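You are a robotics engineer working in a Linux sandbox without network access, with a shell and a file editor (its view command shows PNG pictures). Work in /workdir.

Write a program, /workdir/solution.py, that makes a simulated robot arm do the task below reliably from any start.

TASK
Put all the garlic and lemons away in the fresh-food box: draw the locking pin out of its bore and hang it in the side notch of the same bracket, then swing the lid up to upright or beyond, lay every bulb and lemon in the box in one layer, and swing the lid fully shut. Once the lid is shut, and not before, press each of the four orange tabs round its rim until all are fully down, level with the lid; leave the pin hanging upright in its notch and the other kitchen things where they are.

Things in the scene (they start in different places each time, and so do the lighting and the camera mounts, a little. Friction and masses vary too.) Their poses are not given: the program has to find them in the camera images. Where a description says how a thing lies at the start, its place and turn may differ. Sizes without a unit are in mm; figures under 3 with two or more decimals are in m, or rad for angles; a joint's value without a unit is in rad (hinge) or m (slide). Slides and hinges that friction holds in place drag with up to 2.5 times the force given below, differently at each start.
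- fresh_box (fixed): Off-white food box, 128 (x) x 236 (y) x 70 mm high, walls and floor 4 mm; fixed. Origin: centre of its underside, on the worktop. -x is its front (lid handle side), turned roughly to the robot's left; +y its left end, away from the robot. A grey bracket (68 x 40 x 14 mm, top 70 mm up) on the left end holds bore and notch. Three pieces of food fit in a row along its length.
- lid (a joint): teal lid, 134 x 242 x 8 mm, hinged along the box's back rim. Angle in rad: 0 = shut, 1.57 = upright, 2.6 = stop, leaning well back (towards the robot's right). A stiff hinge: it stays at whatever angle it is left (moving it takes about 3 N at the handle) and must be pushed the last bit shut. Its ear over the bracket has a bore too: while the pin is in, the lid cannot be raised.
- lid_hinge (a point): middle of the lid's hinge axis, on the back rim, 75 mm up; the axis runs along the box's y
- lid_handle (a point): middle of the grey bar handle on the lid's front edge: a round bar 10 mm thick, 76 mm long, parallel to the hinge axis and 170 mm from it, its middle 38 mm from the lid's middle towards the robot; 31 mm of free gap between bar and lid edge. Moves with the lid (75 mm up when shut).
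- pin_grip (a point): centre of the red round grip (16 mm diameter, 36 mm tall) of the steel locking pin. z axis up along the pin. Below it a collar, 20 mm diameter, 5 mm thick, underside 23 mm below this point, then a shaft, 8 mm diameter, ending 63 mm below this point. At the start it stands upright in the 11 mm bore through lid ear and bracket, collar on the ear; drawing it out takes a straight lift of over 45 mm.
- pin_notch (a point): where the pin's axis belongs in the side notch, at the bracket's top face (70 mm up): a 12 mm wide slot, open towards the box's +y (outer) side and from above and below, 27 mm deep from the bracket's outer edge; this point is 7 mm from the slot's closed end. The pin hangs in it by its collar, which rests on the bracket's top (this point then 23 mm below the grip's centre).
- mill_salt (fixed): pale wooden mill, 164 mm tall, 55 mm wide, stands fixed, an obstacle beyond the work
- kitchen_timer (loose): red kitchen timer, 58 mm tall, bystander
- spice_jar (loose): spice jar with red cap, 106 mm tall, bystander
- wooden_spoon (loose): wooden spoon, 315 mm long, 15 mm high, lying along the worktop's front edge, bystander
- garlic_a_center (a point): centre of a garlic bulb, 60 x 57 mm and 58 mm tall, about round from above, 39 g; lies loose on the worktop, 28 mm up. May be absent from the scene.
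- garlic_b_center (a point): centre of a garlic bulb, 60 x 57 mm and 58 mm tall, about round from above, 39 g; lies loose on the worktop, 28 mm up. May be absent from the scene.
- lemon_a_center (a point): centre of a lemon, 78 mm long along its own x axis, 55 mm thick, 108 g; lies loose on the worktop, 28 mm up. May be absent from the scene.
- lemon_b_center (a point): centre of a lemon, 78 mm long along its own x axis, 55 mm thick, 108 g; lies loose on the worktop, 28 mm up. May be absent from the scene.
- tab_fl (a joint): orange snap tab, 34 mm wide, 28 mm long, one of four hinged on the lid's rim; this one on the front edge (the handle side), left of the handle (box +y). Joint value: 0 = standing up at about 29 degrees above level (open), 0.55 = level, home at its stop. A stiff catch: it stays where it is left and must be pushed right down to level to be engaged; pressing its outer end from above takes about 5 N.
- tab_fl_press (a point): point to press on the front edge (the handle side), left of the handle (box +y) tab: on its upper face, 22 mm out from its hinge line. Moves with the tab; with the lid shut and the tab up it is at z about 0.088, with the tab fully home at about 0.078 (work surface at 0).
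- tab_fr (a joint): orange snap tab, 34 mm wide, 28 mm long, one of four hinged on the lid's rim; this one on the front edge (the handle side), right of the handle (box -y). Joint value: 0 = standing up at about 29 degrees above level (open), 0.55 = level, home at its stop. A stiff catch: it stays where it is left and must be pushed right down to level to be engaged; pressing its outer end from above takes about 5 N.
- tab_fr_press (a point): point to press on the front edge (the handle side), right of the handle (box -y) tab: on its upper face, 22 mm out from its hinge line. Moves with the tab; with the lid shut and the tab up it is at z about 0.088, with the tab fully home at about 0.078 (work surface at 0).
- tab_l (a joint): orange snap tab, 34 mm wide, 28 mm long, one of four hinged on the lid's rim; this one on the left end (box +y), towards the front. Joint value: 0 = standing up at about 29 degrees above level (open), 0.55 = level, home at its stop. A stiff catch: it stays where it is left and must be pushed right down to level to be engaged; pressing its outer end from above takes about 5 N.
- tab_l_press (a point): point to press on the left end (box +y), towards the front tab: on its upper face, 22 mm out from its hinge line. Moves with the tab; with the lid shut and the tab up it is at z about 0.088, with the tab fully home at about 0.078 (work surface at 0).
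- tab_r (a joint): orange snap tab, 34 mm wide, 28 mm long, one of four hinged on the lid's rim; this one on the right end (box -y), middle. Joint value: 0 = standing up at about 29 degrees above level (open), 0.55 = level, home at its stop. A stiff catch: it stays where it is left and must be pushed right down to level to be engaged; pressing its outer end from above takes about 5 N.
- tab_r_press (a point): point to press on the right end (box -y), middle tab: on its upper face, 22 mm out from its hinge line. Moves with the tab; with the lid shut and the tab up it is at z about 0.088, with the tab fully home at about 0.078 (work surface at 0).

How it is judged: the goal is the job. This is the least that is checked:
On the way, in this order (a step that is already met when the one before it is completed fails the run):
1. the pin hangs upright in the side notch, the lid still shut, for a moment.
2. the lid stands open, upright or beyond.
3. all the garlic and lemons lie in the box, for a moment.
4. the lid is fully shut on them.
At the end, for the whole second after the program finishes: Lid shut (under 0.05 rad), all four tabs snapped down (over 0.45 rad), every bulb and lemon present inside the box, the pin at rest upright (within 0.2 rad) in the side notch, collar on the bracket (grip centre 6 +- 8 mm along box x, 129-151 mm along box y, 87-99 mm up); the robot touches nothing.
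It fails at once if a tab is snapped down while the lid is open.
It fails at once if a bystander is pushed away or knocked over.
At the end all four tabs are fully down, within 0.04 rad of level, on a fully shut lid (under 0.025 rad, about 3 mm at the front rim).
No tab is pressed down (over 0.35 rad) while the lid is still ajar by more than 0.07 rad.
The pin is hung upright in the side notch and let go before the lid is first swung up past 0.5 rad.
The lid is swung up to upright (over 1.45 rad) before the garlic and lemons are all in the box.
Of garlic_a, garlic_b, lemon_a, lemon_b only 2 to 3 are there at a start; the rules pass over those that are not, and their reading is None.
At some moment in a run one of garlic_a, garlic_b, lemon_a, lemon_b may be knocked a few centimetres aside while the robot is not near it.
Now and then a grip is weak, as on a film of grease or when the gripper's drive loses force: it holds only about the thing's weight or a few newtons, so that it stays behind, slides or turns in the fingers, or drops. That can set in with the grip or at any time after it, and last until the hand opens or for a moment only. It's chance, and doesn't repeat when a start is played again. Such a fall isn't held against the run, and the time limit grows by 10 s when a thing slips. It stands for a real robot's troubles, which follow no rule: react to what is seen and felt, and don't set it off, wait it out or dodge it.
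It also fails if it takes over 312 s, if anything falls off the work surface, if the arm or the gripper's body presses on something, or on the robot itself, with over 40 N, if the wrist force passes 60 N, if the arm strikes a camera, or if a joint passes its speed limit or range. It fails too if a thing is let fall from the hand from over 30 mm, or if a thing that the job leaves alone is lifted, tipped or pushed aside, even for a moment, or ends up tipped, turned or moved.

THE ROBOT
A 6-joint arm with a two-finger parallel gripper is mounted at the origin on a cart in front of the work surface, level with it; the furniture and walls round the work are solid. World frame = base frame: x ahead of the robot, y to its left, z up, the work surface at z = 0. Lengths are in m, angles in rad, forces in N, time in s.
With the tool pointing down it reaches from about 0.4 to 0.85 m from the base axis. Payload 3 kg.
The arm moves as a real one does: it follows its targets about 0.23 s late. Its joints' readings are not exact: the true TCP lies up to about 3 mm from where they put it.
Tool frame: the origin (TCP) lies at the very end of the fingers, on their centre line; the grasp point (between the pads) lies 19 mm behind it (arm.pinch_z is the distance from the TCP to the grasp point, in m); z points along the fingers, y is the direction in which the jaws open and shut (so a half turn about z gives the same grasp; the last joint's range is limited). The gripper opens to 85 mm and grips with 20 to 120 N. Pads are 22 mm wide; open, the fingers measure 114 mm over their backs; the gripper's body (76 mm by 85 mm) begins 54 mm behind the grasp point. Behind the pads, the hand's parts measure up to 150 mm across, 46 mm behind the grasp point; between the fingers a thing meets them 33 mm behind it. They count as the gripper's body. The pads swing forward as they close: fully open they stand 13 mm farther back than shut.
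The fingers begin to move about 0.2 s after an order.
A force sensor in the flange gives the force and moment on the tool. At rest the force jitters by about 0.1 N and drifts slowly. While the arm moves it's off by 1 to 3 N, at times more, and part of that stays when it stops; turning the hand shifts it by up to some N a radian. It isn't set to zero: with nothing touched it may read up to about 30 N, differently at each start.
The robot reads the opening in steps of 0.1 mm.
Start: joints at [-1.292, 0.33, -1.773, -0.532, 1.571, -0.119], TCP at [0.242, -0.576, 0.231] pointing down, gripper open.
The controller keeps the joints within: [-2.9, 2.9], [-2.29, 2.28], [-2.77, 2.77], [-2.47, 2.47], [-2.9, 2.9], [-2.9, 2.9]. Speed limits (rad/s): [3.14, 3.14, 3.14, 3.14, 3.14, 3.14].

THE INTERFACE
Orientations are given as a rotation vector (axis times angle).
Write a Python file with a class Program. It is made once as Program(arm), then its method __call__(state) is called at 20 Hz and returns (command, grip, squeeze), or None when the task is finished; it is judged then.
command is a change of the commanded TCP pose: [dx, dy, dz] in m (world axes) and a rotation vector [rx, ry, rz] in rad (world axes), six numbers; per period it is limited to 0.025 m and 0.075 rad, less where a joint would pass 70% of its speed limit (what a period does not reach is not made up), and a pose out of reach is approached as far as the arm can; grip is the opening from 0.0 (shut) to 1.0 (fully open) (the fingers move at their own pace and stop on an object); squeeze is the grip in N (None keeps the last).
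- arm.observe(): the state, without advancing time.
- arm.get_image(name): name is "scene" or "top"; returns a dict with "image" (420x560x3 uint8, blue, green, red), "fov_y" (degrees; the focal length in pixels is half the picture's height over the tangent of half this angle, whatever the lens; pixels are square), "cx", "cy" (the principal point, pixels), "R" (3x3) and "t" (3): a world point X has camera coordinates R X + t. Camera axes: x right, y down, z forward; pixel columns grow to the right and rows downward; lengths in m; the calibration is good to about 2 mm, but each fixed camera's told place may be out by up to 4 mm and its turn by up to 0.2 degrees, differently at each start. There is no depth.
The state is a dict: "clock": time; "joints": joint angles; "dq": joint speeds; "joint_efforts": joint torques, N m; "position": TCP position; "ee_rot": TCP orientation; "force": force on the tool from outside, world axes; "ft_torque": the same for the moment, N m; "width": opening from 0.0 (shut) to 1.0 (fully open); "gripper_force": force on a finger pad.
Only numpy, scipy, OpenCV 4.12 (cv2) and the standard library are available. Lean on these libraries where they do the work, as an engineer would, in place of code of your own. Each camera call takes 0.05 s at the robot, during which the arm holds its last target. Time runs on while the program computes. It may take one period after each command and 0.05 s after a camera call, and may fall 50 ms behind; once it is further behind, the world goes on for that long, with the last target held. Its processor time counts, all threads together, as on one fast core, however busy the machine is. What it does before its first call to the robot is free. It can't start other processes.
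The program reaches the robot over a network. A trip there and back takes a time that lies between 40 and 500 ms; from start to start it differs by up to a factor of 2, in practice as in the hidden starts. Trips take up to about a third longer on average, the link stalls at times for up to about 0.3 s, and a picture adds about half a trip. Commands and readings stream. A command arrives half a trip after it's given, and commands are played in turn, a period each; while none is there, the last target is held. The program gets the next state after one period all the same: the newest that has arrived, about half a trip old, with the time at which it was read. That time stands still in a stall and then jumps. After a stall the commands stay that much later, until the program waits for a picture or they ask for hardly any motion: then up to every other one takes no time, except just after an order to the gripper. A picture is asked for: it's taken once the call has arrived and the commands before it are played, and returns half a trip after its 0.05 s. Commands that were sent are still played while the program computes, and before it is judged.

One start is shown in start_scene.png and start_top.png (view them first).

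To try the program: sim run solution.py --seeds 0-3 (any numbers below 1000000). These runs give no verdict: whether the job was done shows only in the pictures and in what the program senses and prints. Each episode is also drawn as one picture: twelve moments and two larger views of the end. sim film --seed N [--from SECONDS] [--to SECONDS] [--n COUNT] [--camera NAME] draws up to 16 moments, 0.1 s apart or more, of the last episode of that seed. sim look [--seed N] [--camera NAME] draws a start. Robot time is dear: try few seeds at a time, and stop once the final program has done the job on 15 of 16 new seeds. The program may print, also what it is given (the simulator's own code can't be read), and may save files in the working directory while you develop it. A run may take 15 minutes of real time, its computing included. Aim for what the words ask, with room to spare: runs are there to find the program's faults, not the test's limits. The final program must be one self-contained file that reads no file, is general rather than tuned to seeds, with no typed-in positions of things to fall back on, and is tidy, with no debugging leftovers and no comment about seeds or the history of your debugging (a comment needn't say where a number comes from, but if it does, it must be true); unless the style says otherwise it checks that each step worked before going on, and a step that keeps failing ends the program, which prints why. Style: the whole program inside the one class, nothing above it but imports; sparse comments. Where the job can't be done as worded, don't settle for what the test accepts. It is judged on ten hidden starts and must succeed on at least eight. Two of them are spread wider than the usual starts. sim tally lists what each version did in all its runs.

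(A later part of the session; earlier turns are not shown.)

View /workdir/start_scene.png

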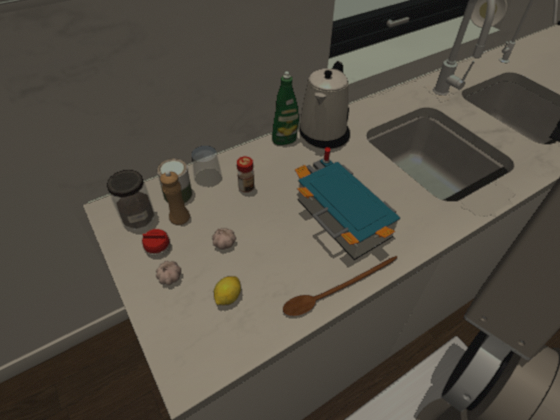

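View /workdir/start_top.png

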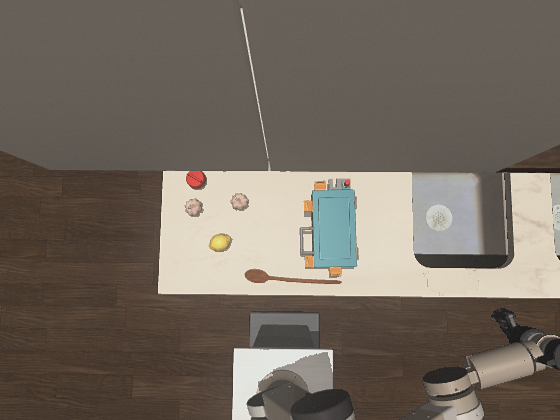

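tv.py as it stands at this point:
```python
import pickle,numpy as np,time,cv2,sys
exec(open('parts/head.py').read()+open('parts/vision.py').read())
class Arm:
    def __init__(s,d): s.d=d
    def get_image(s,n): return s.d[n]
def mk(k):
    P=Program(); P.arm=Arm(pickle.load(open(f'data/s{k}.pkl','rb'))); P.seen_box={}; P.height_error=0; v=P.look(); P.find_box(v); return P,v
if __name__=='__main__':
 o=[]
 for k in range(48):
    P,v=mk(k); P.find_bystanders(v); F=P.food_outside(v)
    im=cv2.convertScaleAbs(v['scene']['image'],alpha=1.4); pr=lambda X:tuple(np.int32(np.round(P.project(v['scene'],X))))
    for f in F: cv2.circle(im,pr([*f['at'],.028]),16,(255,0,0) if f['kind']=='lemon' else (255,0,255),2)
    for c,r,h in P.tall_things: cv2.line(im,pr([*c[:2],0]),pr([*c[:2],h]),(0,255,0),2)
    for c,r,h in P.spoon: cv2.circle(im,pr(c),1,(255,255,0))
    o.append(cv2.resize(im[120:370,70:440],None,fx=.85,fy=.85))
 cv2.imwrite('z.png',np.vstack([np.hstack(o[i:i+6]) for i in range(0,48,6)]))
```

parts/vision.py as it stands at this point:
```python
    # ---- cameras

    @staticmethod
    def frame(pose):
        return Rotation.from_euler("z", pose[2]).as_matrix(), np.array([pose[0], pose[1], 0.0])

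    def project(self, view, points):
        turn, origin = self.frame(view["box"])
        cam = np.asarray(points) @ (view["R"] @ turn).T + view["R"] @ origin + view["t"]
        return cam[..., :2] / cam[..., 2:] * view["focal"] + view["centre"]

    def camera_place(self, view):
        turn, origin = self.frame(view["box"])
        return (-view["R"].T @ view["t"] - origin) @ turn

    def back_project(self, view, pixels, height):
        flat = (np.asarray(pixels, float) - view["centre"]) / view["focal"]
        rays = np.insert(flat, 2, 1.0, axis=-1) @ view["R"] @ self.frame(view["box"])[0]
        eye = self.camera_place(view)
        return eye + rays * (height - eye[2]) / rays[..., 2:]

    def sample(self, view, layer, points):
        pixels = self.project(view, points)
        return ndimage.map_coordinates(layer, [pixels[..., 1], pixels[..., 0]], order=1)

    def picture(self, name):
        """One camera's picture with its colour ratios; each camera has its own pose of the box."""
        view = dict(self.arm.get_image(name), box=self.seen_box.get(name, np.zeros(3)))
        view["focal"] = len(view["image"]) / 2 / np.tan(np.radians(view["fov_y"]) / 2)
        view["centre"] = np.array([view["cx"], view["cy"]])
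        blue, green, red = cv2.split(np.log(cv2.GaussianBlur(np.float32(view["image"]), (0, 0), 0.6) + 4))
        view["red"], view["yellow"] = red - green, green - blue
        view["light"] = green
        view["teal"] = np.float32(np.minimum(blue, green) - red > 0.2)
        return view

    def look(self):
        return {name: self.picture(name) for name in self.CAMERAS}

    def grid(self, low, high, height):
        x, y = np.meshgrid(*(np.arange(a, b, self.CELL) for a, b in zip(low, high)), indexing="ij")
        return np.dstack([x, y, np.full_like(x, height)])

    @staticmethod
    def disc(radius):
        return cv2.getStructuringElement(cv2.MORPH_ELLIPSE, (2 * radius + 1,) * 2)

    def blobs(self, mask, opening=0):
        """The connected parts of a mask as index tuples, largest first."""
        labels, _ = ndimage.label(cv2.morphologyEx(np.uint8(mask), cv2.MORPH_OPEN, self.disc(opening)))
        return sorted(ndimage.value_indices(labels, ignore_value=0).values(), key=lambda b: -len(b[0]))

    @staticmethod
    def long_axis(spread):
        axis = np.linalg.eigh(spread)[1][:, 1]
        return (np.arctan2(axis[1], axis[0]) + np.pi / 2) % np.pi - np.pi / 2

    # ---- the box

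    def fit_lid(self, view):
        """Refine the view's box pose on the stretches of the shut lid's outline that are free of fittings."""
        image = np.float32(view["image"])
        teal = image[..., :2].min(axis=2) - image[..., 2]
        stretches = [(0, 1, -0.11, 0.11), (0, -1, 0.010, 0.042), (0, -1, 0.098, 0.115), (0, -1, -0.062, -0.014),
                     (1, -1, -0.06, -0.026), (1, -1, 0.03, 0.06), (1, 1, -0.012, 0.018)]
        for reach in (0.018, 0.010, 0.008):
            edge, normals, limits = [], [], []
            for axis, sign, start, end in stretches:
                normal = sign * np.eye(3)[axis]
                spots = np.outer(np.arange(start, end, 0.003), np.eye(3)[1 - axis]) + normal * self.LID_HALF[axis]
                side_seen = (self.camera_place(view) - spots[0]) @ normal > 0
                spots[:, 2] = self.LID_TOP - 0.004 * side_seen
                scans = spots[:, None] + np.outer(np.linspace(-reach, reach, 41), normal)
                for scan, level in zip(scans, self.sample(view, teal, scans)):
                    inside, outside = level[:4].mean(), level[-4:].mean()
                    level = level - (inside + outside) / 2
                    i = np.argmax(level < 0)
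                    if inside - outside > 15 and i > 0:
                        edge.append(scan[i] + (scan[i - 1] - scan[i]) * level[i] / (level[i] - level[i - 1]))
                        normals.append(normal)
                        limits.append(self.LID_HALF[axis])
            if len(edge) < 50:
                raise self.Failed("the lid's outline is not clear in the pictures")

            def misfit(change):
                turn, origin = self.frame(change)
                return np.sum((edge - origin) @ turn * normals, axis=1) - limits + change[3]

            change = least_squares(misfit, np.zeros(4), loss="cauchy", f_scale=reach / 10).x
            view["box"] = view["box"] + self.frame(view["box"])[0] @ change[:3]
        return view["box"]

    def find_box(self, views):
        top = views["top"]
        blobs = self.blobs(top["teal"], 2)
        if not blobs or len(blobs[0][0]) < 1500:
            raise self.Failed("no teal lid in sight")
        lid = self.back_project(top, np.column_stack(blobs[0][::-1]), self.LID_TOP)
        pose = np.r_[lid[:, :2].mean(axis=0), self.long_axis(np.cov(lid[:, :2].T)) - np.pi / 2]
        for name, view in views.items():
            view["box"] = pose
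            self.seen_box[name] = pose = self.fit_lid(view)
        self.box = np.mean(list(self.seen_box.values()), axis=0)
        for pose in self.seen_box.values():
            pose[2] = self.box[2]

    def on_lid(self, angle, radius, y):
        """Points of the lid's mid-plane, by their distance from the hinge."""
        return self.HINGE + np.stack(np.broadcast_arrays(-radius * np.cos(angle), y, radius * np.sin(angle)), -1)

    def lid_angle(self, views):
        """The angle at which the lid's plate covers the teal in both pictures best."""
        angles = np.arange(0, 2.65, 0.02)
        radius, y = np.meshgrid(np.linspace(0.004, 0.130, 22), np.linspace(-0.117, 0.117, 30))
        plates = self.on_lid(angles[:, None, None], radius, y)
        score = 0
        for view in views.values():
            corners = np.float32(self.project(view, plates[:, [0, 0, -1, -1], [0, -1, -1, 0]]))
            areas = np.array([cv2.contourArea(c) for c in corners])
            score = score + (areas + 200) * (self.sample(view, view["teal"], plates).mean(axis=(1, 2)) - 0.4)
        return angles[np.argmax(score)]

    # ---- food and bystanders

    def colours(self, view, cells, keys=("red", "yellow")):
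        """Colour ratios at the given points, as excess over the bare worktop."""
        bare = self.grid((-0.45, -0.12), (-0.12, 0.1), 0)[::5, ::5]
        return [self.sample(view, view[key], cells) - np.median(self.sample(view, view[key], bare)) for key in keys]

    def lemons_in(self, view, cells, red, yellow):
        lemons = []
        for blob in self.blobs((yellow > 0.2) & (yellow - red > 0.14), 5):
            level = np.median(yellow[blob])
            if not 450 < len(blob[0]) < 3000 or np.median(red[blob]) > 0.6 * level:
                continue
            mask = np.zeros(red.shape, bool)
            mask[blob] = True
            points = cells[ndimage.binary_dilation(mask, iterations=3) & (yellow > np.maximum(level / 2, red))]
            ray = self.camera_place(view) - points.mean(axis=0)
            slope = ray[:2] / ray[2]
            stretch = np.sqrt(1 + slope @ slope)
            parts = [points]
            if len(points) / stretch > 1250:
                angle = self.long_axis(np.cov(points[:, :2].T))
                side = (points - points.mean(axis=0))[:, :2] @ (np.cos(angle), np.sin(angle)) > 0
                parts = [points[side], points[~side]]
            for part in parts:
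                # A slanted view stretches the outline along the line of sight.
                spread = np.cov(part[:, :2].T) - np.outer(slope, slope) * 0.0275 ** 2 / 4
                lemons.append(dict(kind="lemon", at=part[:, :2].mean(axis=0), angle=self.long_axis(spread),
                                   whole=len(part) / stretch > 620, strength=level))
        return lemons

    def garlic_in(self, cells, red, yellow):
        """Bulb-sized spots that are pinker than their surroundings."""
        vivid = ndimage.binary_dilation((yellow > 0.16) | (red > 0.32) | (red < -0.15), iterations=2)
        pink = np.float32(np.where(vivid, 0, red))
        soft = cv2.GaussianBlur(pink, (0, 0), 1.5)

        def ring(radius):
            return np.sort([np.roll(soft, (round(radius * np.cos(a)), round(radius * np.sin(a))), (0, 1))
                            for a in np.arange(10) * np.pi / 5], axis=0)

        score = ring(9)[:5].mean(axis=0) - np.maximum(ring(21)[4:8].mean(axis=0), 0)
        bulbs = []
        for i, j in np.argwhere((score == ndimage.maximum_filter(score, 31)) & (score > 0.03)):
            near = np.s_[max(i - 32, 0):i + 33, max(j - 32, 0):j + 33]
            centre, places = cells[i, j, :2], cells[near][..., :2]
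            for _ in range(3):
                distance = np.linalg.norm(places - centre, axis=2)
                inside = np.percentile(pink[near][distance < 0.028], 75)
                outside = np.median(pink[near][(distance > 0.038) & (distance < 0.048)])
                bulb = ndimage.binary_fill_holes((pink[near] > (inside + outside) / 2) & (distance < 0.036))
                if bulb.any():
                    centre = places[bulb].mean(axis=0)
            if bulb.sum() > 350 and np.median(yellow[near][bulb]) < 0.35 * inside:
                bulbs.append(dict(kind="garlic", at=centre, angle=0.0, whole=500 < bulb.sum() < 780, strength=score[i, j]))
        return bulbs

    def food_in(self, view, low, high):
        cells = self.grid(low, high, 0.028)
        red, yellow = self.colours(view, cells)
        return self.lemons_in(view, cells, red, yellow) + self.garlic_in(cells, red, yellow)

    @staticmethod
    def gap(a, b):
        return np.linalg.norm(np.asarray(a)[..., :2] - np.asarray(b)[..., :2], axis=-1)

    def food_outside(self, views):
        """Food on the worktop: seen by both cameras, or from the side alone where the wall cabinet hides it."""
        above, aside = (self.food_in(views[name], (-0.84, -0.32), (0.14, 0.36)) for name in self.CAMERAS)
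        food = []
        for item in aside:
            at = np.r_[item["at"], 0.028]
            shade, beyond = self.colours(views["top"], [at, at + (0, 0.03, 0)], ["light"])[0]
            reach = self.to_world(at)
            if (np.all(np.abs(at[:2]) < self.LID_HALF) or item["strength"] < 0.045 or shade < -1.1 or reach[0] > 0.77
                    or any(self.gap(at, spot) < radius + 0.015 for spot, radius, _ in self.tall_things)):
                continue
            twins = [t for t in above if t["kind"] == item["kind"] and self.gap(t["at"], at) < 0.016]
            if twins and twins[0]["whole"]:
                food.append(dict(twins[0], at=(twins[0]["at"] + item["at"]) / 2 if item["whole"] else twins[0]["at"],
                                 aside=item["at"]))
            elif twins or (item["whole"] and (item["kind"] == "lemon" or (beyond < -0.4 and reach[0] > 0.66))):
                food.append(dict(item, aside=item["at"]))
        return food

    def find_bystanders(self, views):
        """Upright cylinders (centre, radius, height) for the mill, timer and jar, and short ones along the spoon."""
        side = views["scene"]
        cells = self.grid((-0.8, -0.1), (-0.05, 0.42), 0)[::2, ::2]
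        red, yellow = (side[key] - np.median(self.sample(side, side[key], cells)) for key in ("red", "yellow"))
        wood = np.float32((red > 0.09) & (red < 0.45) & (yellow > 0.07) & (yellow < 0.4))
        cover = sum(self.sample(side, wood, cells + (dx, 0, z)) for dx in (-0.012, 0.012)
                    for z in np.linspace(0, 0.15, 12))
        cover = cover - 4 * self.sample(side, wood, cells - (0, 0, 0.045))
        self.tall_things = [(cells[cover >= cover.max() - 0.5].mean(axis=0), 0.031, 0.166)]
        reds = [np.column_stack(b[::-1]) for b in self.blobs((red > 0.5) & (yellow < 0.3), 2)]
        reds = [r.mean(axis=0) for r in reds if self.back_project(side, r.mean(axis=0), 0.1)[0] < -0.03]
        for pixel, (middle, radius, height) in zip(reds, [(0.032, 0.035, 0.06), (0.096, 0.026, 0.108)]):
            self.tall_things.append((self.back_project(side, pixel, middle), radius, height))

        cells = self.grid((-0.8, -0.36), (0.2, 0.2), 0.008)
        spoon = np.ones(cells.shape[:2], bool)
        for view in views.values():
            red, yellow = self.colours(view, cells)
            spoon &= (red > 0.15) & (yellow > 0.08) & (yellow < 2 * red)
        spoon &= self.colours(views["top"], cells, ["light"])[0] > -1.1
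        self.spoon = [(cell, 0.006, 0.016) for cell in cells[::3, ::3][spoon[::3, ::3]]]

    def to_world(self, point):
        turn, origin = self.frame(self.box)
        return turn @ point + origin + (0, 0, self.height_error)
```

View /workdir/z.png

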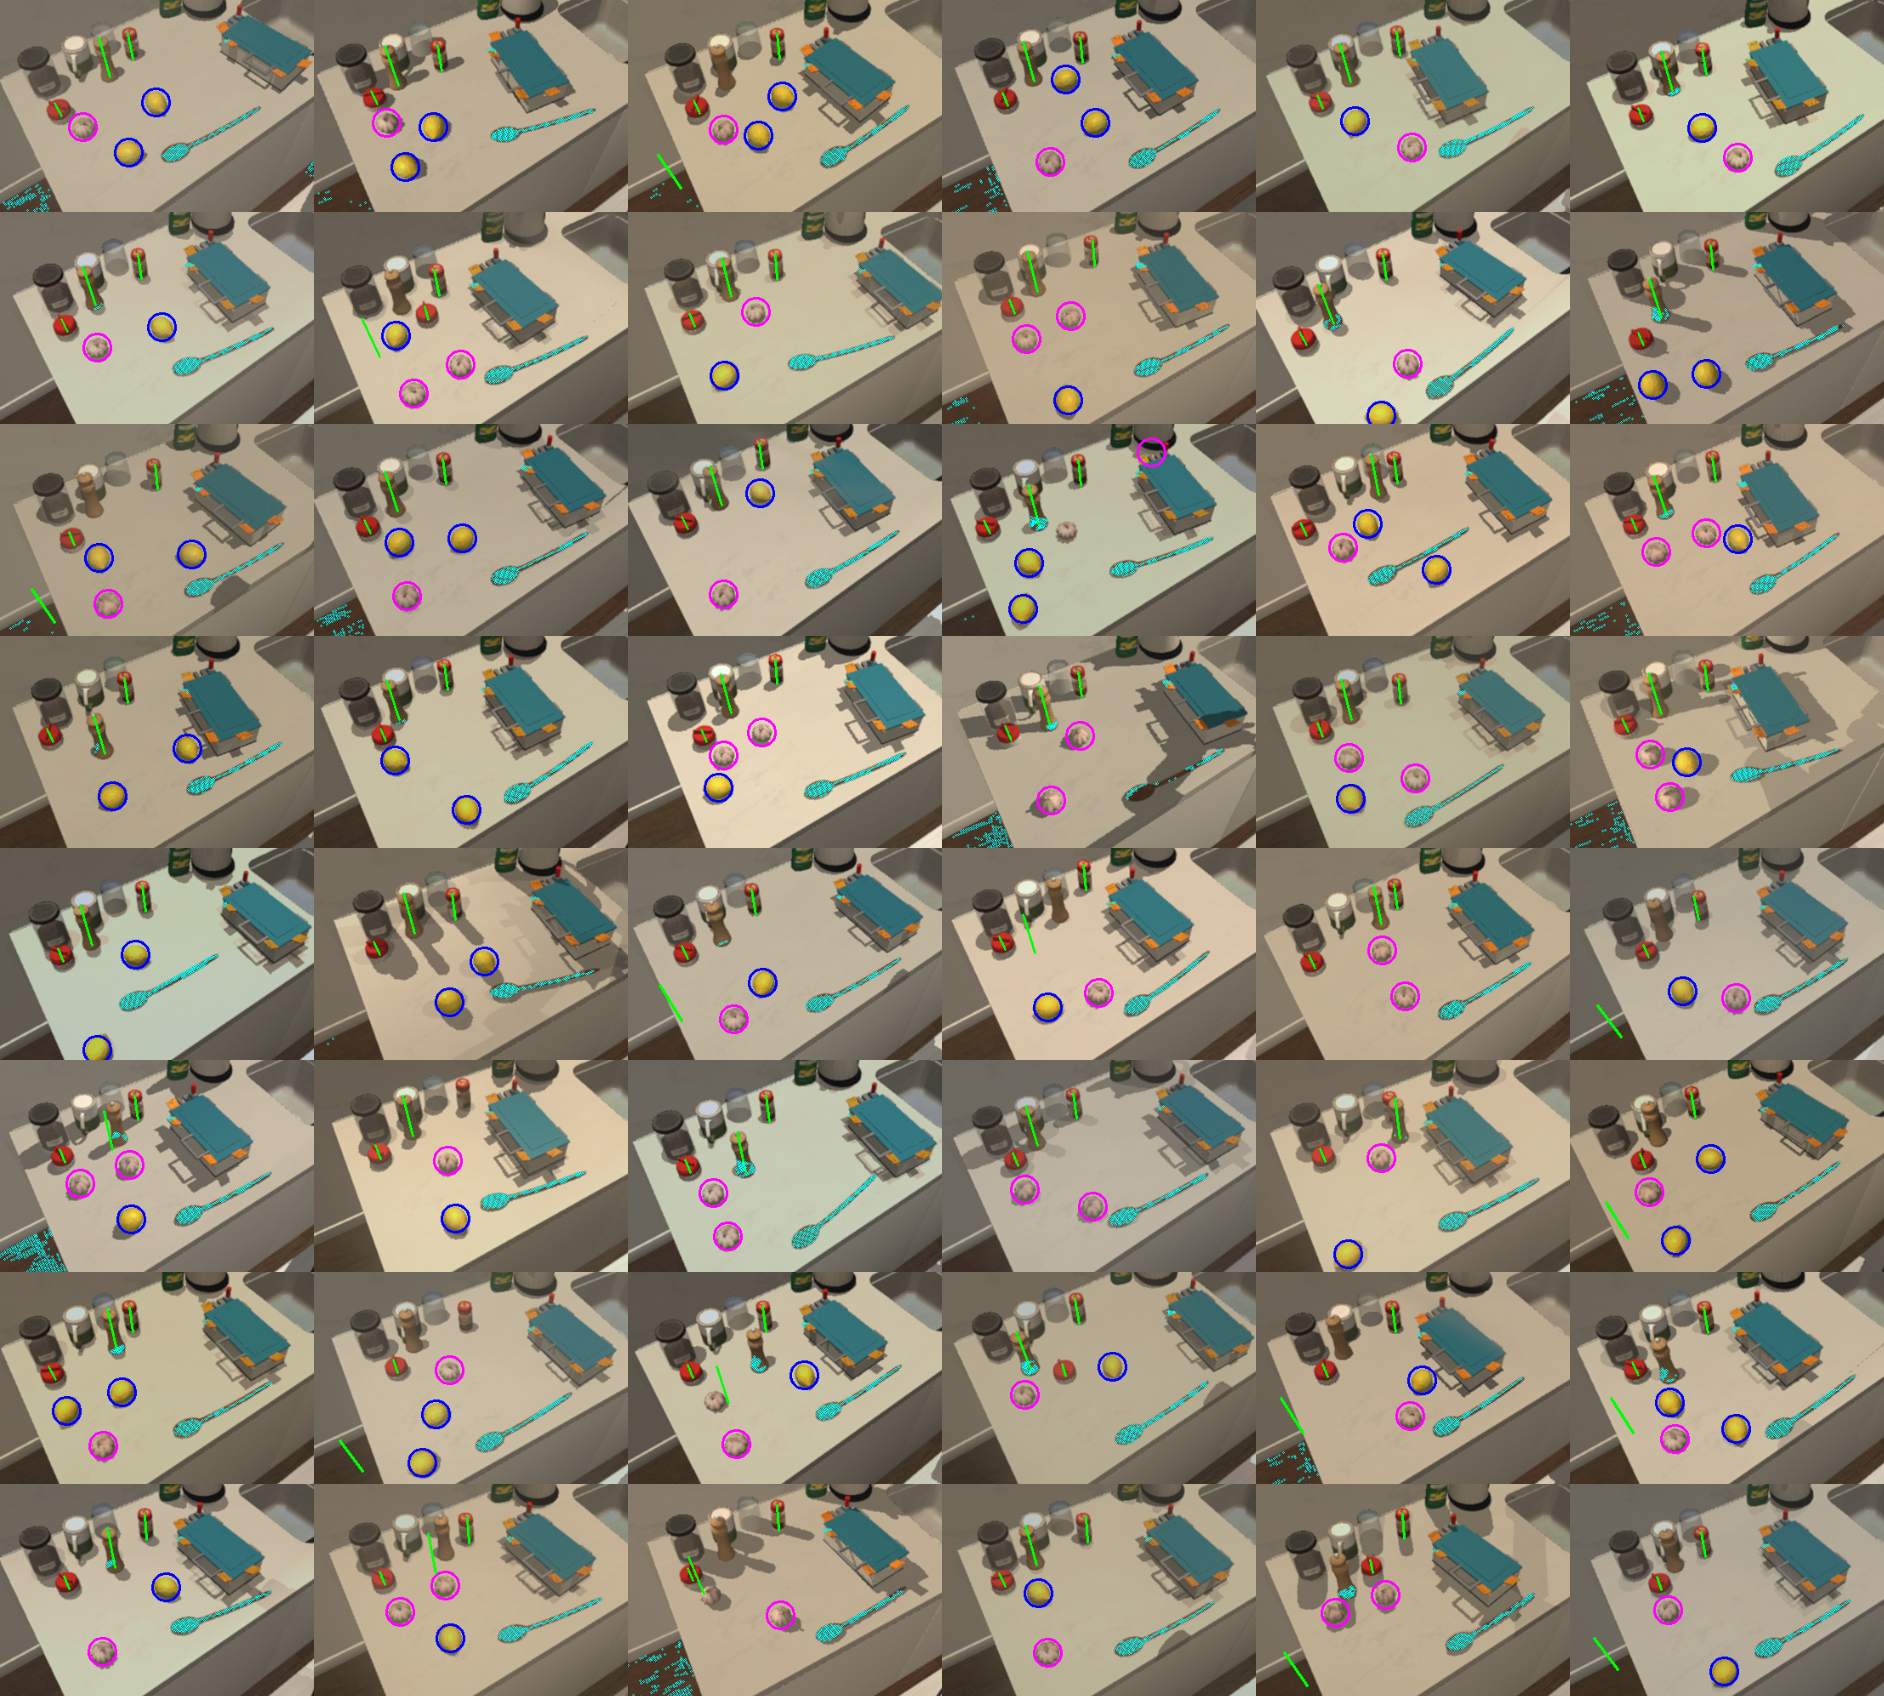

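```bash
cd /workdir; python3 - <<'E'
s=open('parts/vision.py').read()
a=s.index("        cover = sum(");b=s.index("        reds = [np.col")
s=s[:a]+'''        cover = sum(weight * self.sample(side, wood, cells + (dx, 0, z)) for z in np.linspace(0, 0.15, 12)
                    for dx, weight in ((-0.05, -0.5), (-0.012, 1), (0.012, 1), (0.05, -0.5)))
        cover = ndimage.gaussian_filter(cover - 4 * self.sample(side, wood, cells - (0, 0, 0.045)), 1.5)
        self.tall_things = [(cells[np.unravel_index(cover.argmax(), cover.shape)], 0.031, 0.166)]
'''+s[b:]
s=s.replace("(red > 0.5) & (yellow < 0.3), 2","(red > 0.36) & (yellow < 0.3 * red), 2")
s=s.replace('''        spoon &= self.colours(views["top"], cells, ["light"])[0] > -1.1
''','''        spoon &= ~ndimage.binary_opening(spoon, iterations=16)
''')
open('parts/vision.py','w').write(s)
E
python3 - <<'E'
from tv import *
for k in (15,):
  P,v=mk(k); P.find_bystanders(v); print(P.tall_things)
  for n in v:
    for f in P.food_in(v[n],(-.84,-.32),(.14,.36)):
      w=P.to_world(np.r_[f['at'],0])
      if .33<w[0]<.77 and w[1]<.42: print(n,f,w)
  cells=P.grid((-.5,-.0),(-.25,.2),.028)
  o=[]
  for n in v:
    r,y=P.colours(v[n],cells); o.append(np.hstack([128+r*500,128+y*500]))
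  cv2.imwrite('z.png',cv2.resize(np.vstack(o).clip(0,255),None,fx=3,fy=3))
E
```

```text
[(array([-0.408,  0.08 ,  0.   ]), 0.031, 0.166), (array([-0.54678157,  0.10787259,  0.032     ]), 0.035, 0.06), (array([-0.24013697,  0.18543986,  0.096     ]), 0.026, 0.108)]
top {'kind': 'lemon', 'at': array([-0.46885904, -0.05847872]), 'angle': np.float64(-1.1088962587720061), 'whole': np.True_, 'strength': np.float32(0.51155055)} [0.55901466 0.29428991 0.        ]
top {'kind': 'lemon', 'at': array([-0.51340957, -0.17639894]), 'angle': np.float64(1.1376617429417877), 'whole': np.True_, 'strength': np.float32(0.52808714)} [0.44877664 0.35542504 0.        ]
scene {'kind': 'lemon', 'at': array([-0.46652956, -0.0537018 ]), 'angle': np.float64(-1.1075291803895988), 'whole': np.True_, 'strength': np.float32(0.92538714)} [0.5634045  0.29129411 0.        ]
scene {'kind': 'lemon', 'at': array([-0.51163995, -0.17229961]), 'angle': np.float64(1.1189950984180008), 'whole': np.True_, 'strength': np.float32(0.9448725)} [0.45257696 0.3530812  0.        ]
scene {'kind': 'garlic', 'at': array([-0.34609421,  0.00431494]), 'angle': 0.0, 'whole': np.True_, 'strength': np.float32(0.14492595)} [0.60339474 0.16373473 0.        ]
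scene {'kind': 'garlic', 'at': array([-0.26044565,  0.16753261]), 'angle': 0.0, 'whole': np.False_, 'strength': np.float32(0.031552866)} [0.75251072 0.05538294 0.        ]
scene {'kind': 'garlic', 'at': array([-0.08537149, -0.10535354]), 'angle': 0.0, 'whole': np.False_, 'strength': np.float32(0.036861386)} [ 0.45717494 -0.07838772  0.        ]
scene {'kind': 'garlic', 'at': array([-0.0725213 ,  0.07238095]), 'angle': 0.0, 'whole': np.False_, 'strength': np.float32(0.036774047)} [ 0.6311828  -0.11680572  0.        ]
scene {'kind': 'garlic', 'at': array([-0.02109209, -0.12351029]), 'angle': 0.0, 'whole': np.False_, 'strength': np.float32(0.04881419)} [ 0.42991335 -0.13936571  0.        ]
scene {'kind': 'garlic', 'at': array([0.03566616, 0.21174273]), 'angle': 0.0, 'whole': np.True_, 'strength': np.float32(0.050204806)} [ 0.75343421 -0.24400958  0.        ]
[ WARN:0@0.577] global loadsave.cpp:1063 imwrite_ Unsupported depth image for selected encoder is fallbacked to CV_8U.
```

```bash
cd /workdir; python3 - <<'E'
s=open('parts/vision.py').read()
s=s.replace("""            if bulb.sum() > 350 and np.median(yellow[near][bulb]) < 0.35 * inside:
                bulbs.append(dict(kind="garlic", at=centre, angle=0.0, whole=500 < bulb.sum() < 780, strength=score[i, j]))""",
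"""            if bulb.sum() > 350 and (tint := np.median(yellow[near][bulb]) / inside) < 0.6:
                whole = 480 < bulb.sum() < 780
                bulbs.append(dict(kind="garlic", at=centre, angle=0.0, whole=whole, strength=score[i, j],
                                  sure=whole and score[i, j] > 0.06 and tint < 0.2))""")
s=s.replace("""whole=len(part) / stretch > 620, strength=level))""","""whole=whole, strength=level, sure=whole))""").replace("""                lemons.append(dict""","""                whole = len(part) / stretch > 620
                lemons.append(dict""")
a=s.index("    def food_outside");b=s.index("    def find_bystanders")
s=s[:a]+'''    def could_be_food(self, views, item):
        at = np.r_[item["at"], 0.028]
        return (np.any(np.abs(item["at"]) > (0.085, 0.14)) and self.to_world(at)[0] < 0.76
                and self.colours(views["top"], [at], ["light"])[0][0] > -1.1
                and all(self.gap(at, spot) > radius + 0.012 for spot, radius, _ in self.tall_things + self.spoon))

    def food_outside(self, views):
        """Food on the worktop: what both cameras see, or one of them beyond doubt."""
        above, aside = ([item for item in self.food_in(views[name], (-0.84, -0.32), (0.14, 0.36))
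                         if self.could_be_food(views, item)] for name in self.CAMERAS)
        food = []
        for item in aside:
            twins = [t for t in above if t["kind"] == item["kind"] and self.gap(t["at"], item["at"]) < 0.016]
            if item["sure"] or (twins and min(item["strength"], twins[0]["strength"]) > 0.045):
                good = [seen for seen in twins[:1] + [item] if seen["whole"]] or [item]
                food.append(dict(good[0], at=np.mean([seen["at"] for seen in good], axis=0), aside=item["at"]))
        return food + [dict(item, aside=None) for item in above
                       if item["sure"] and all(self.gap(item["at"], f["at"]) > 0.04 for f in food)]

'''+s[b:]
open('parts/vision.py','w').write(s)
E
python3 tv.py
```

View /workdir/z.png

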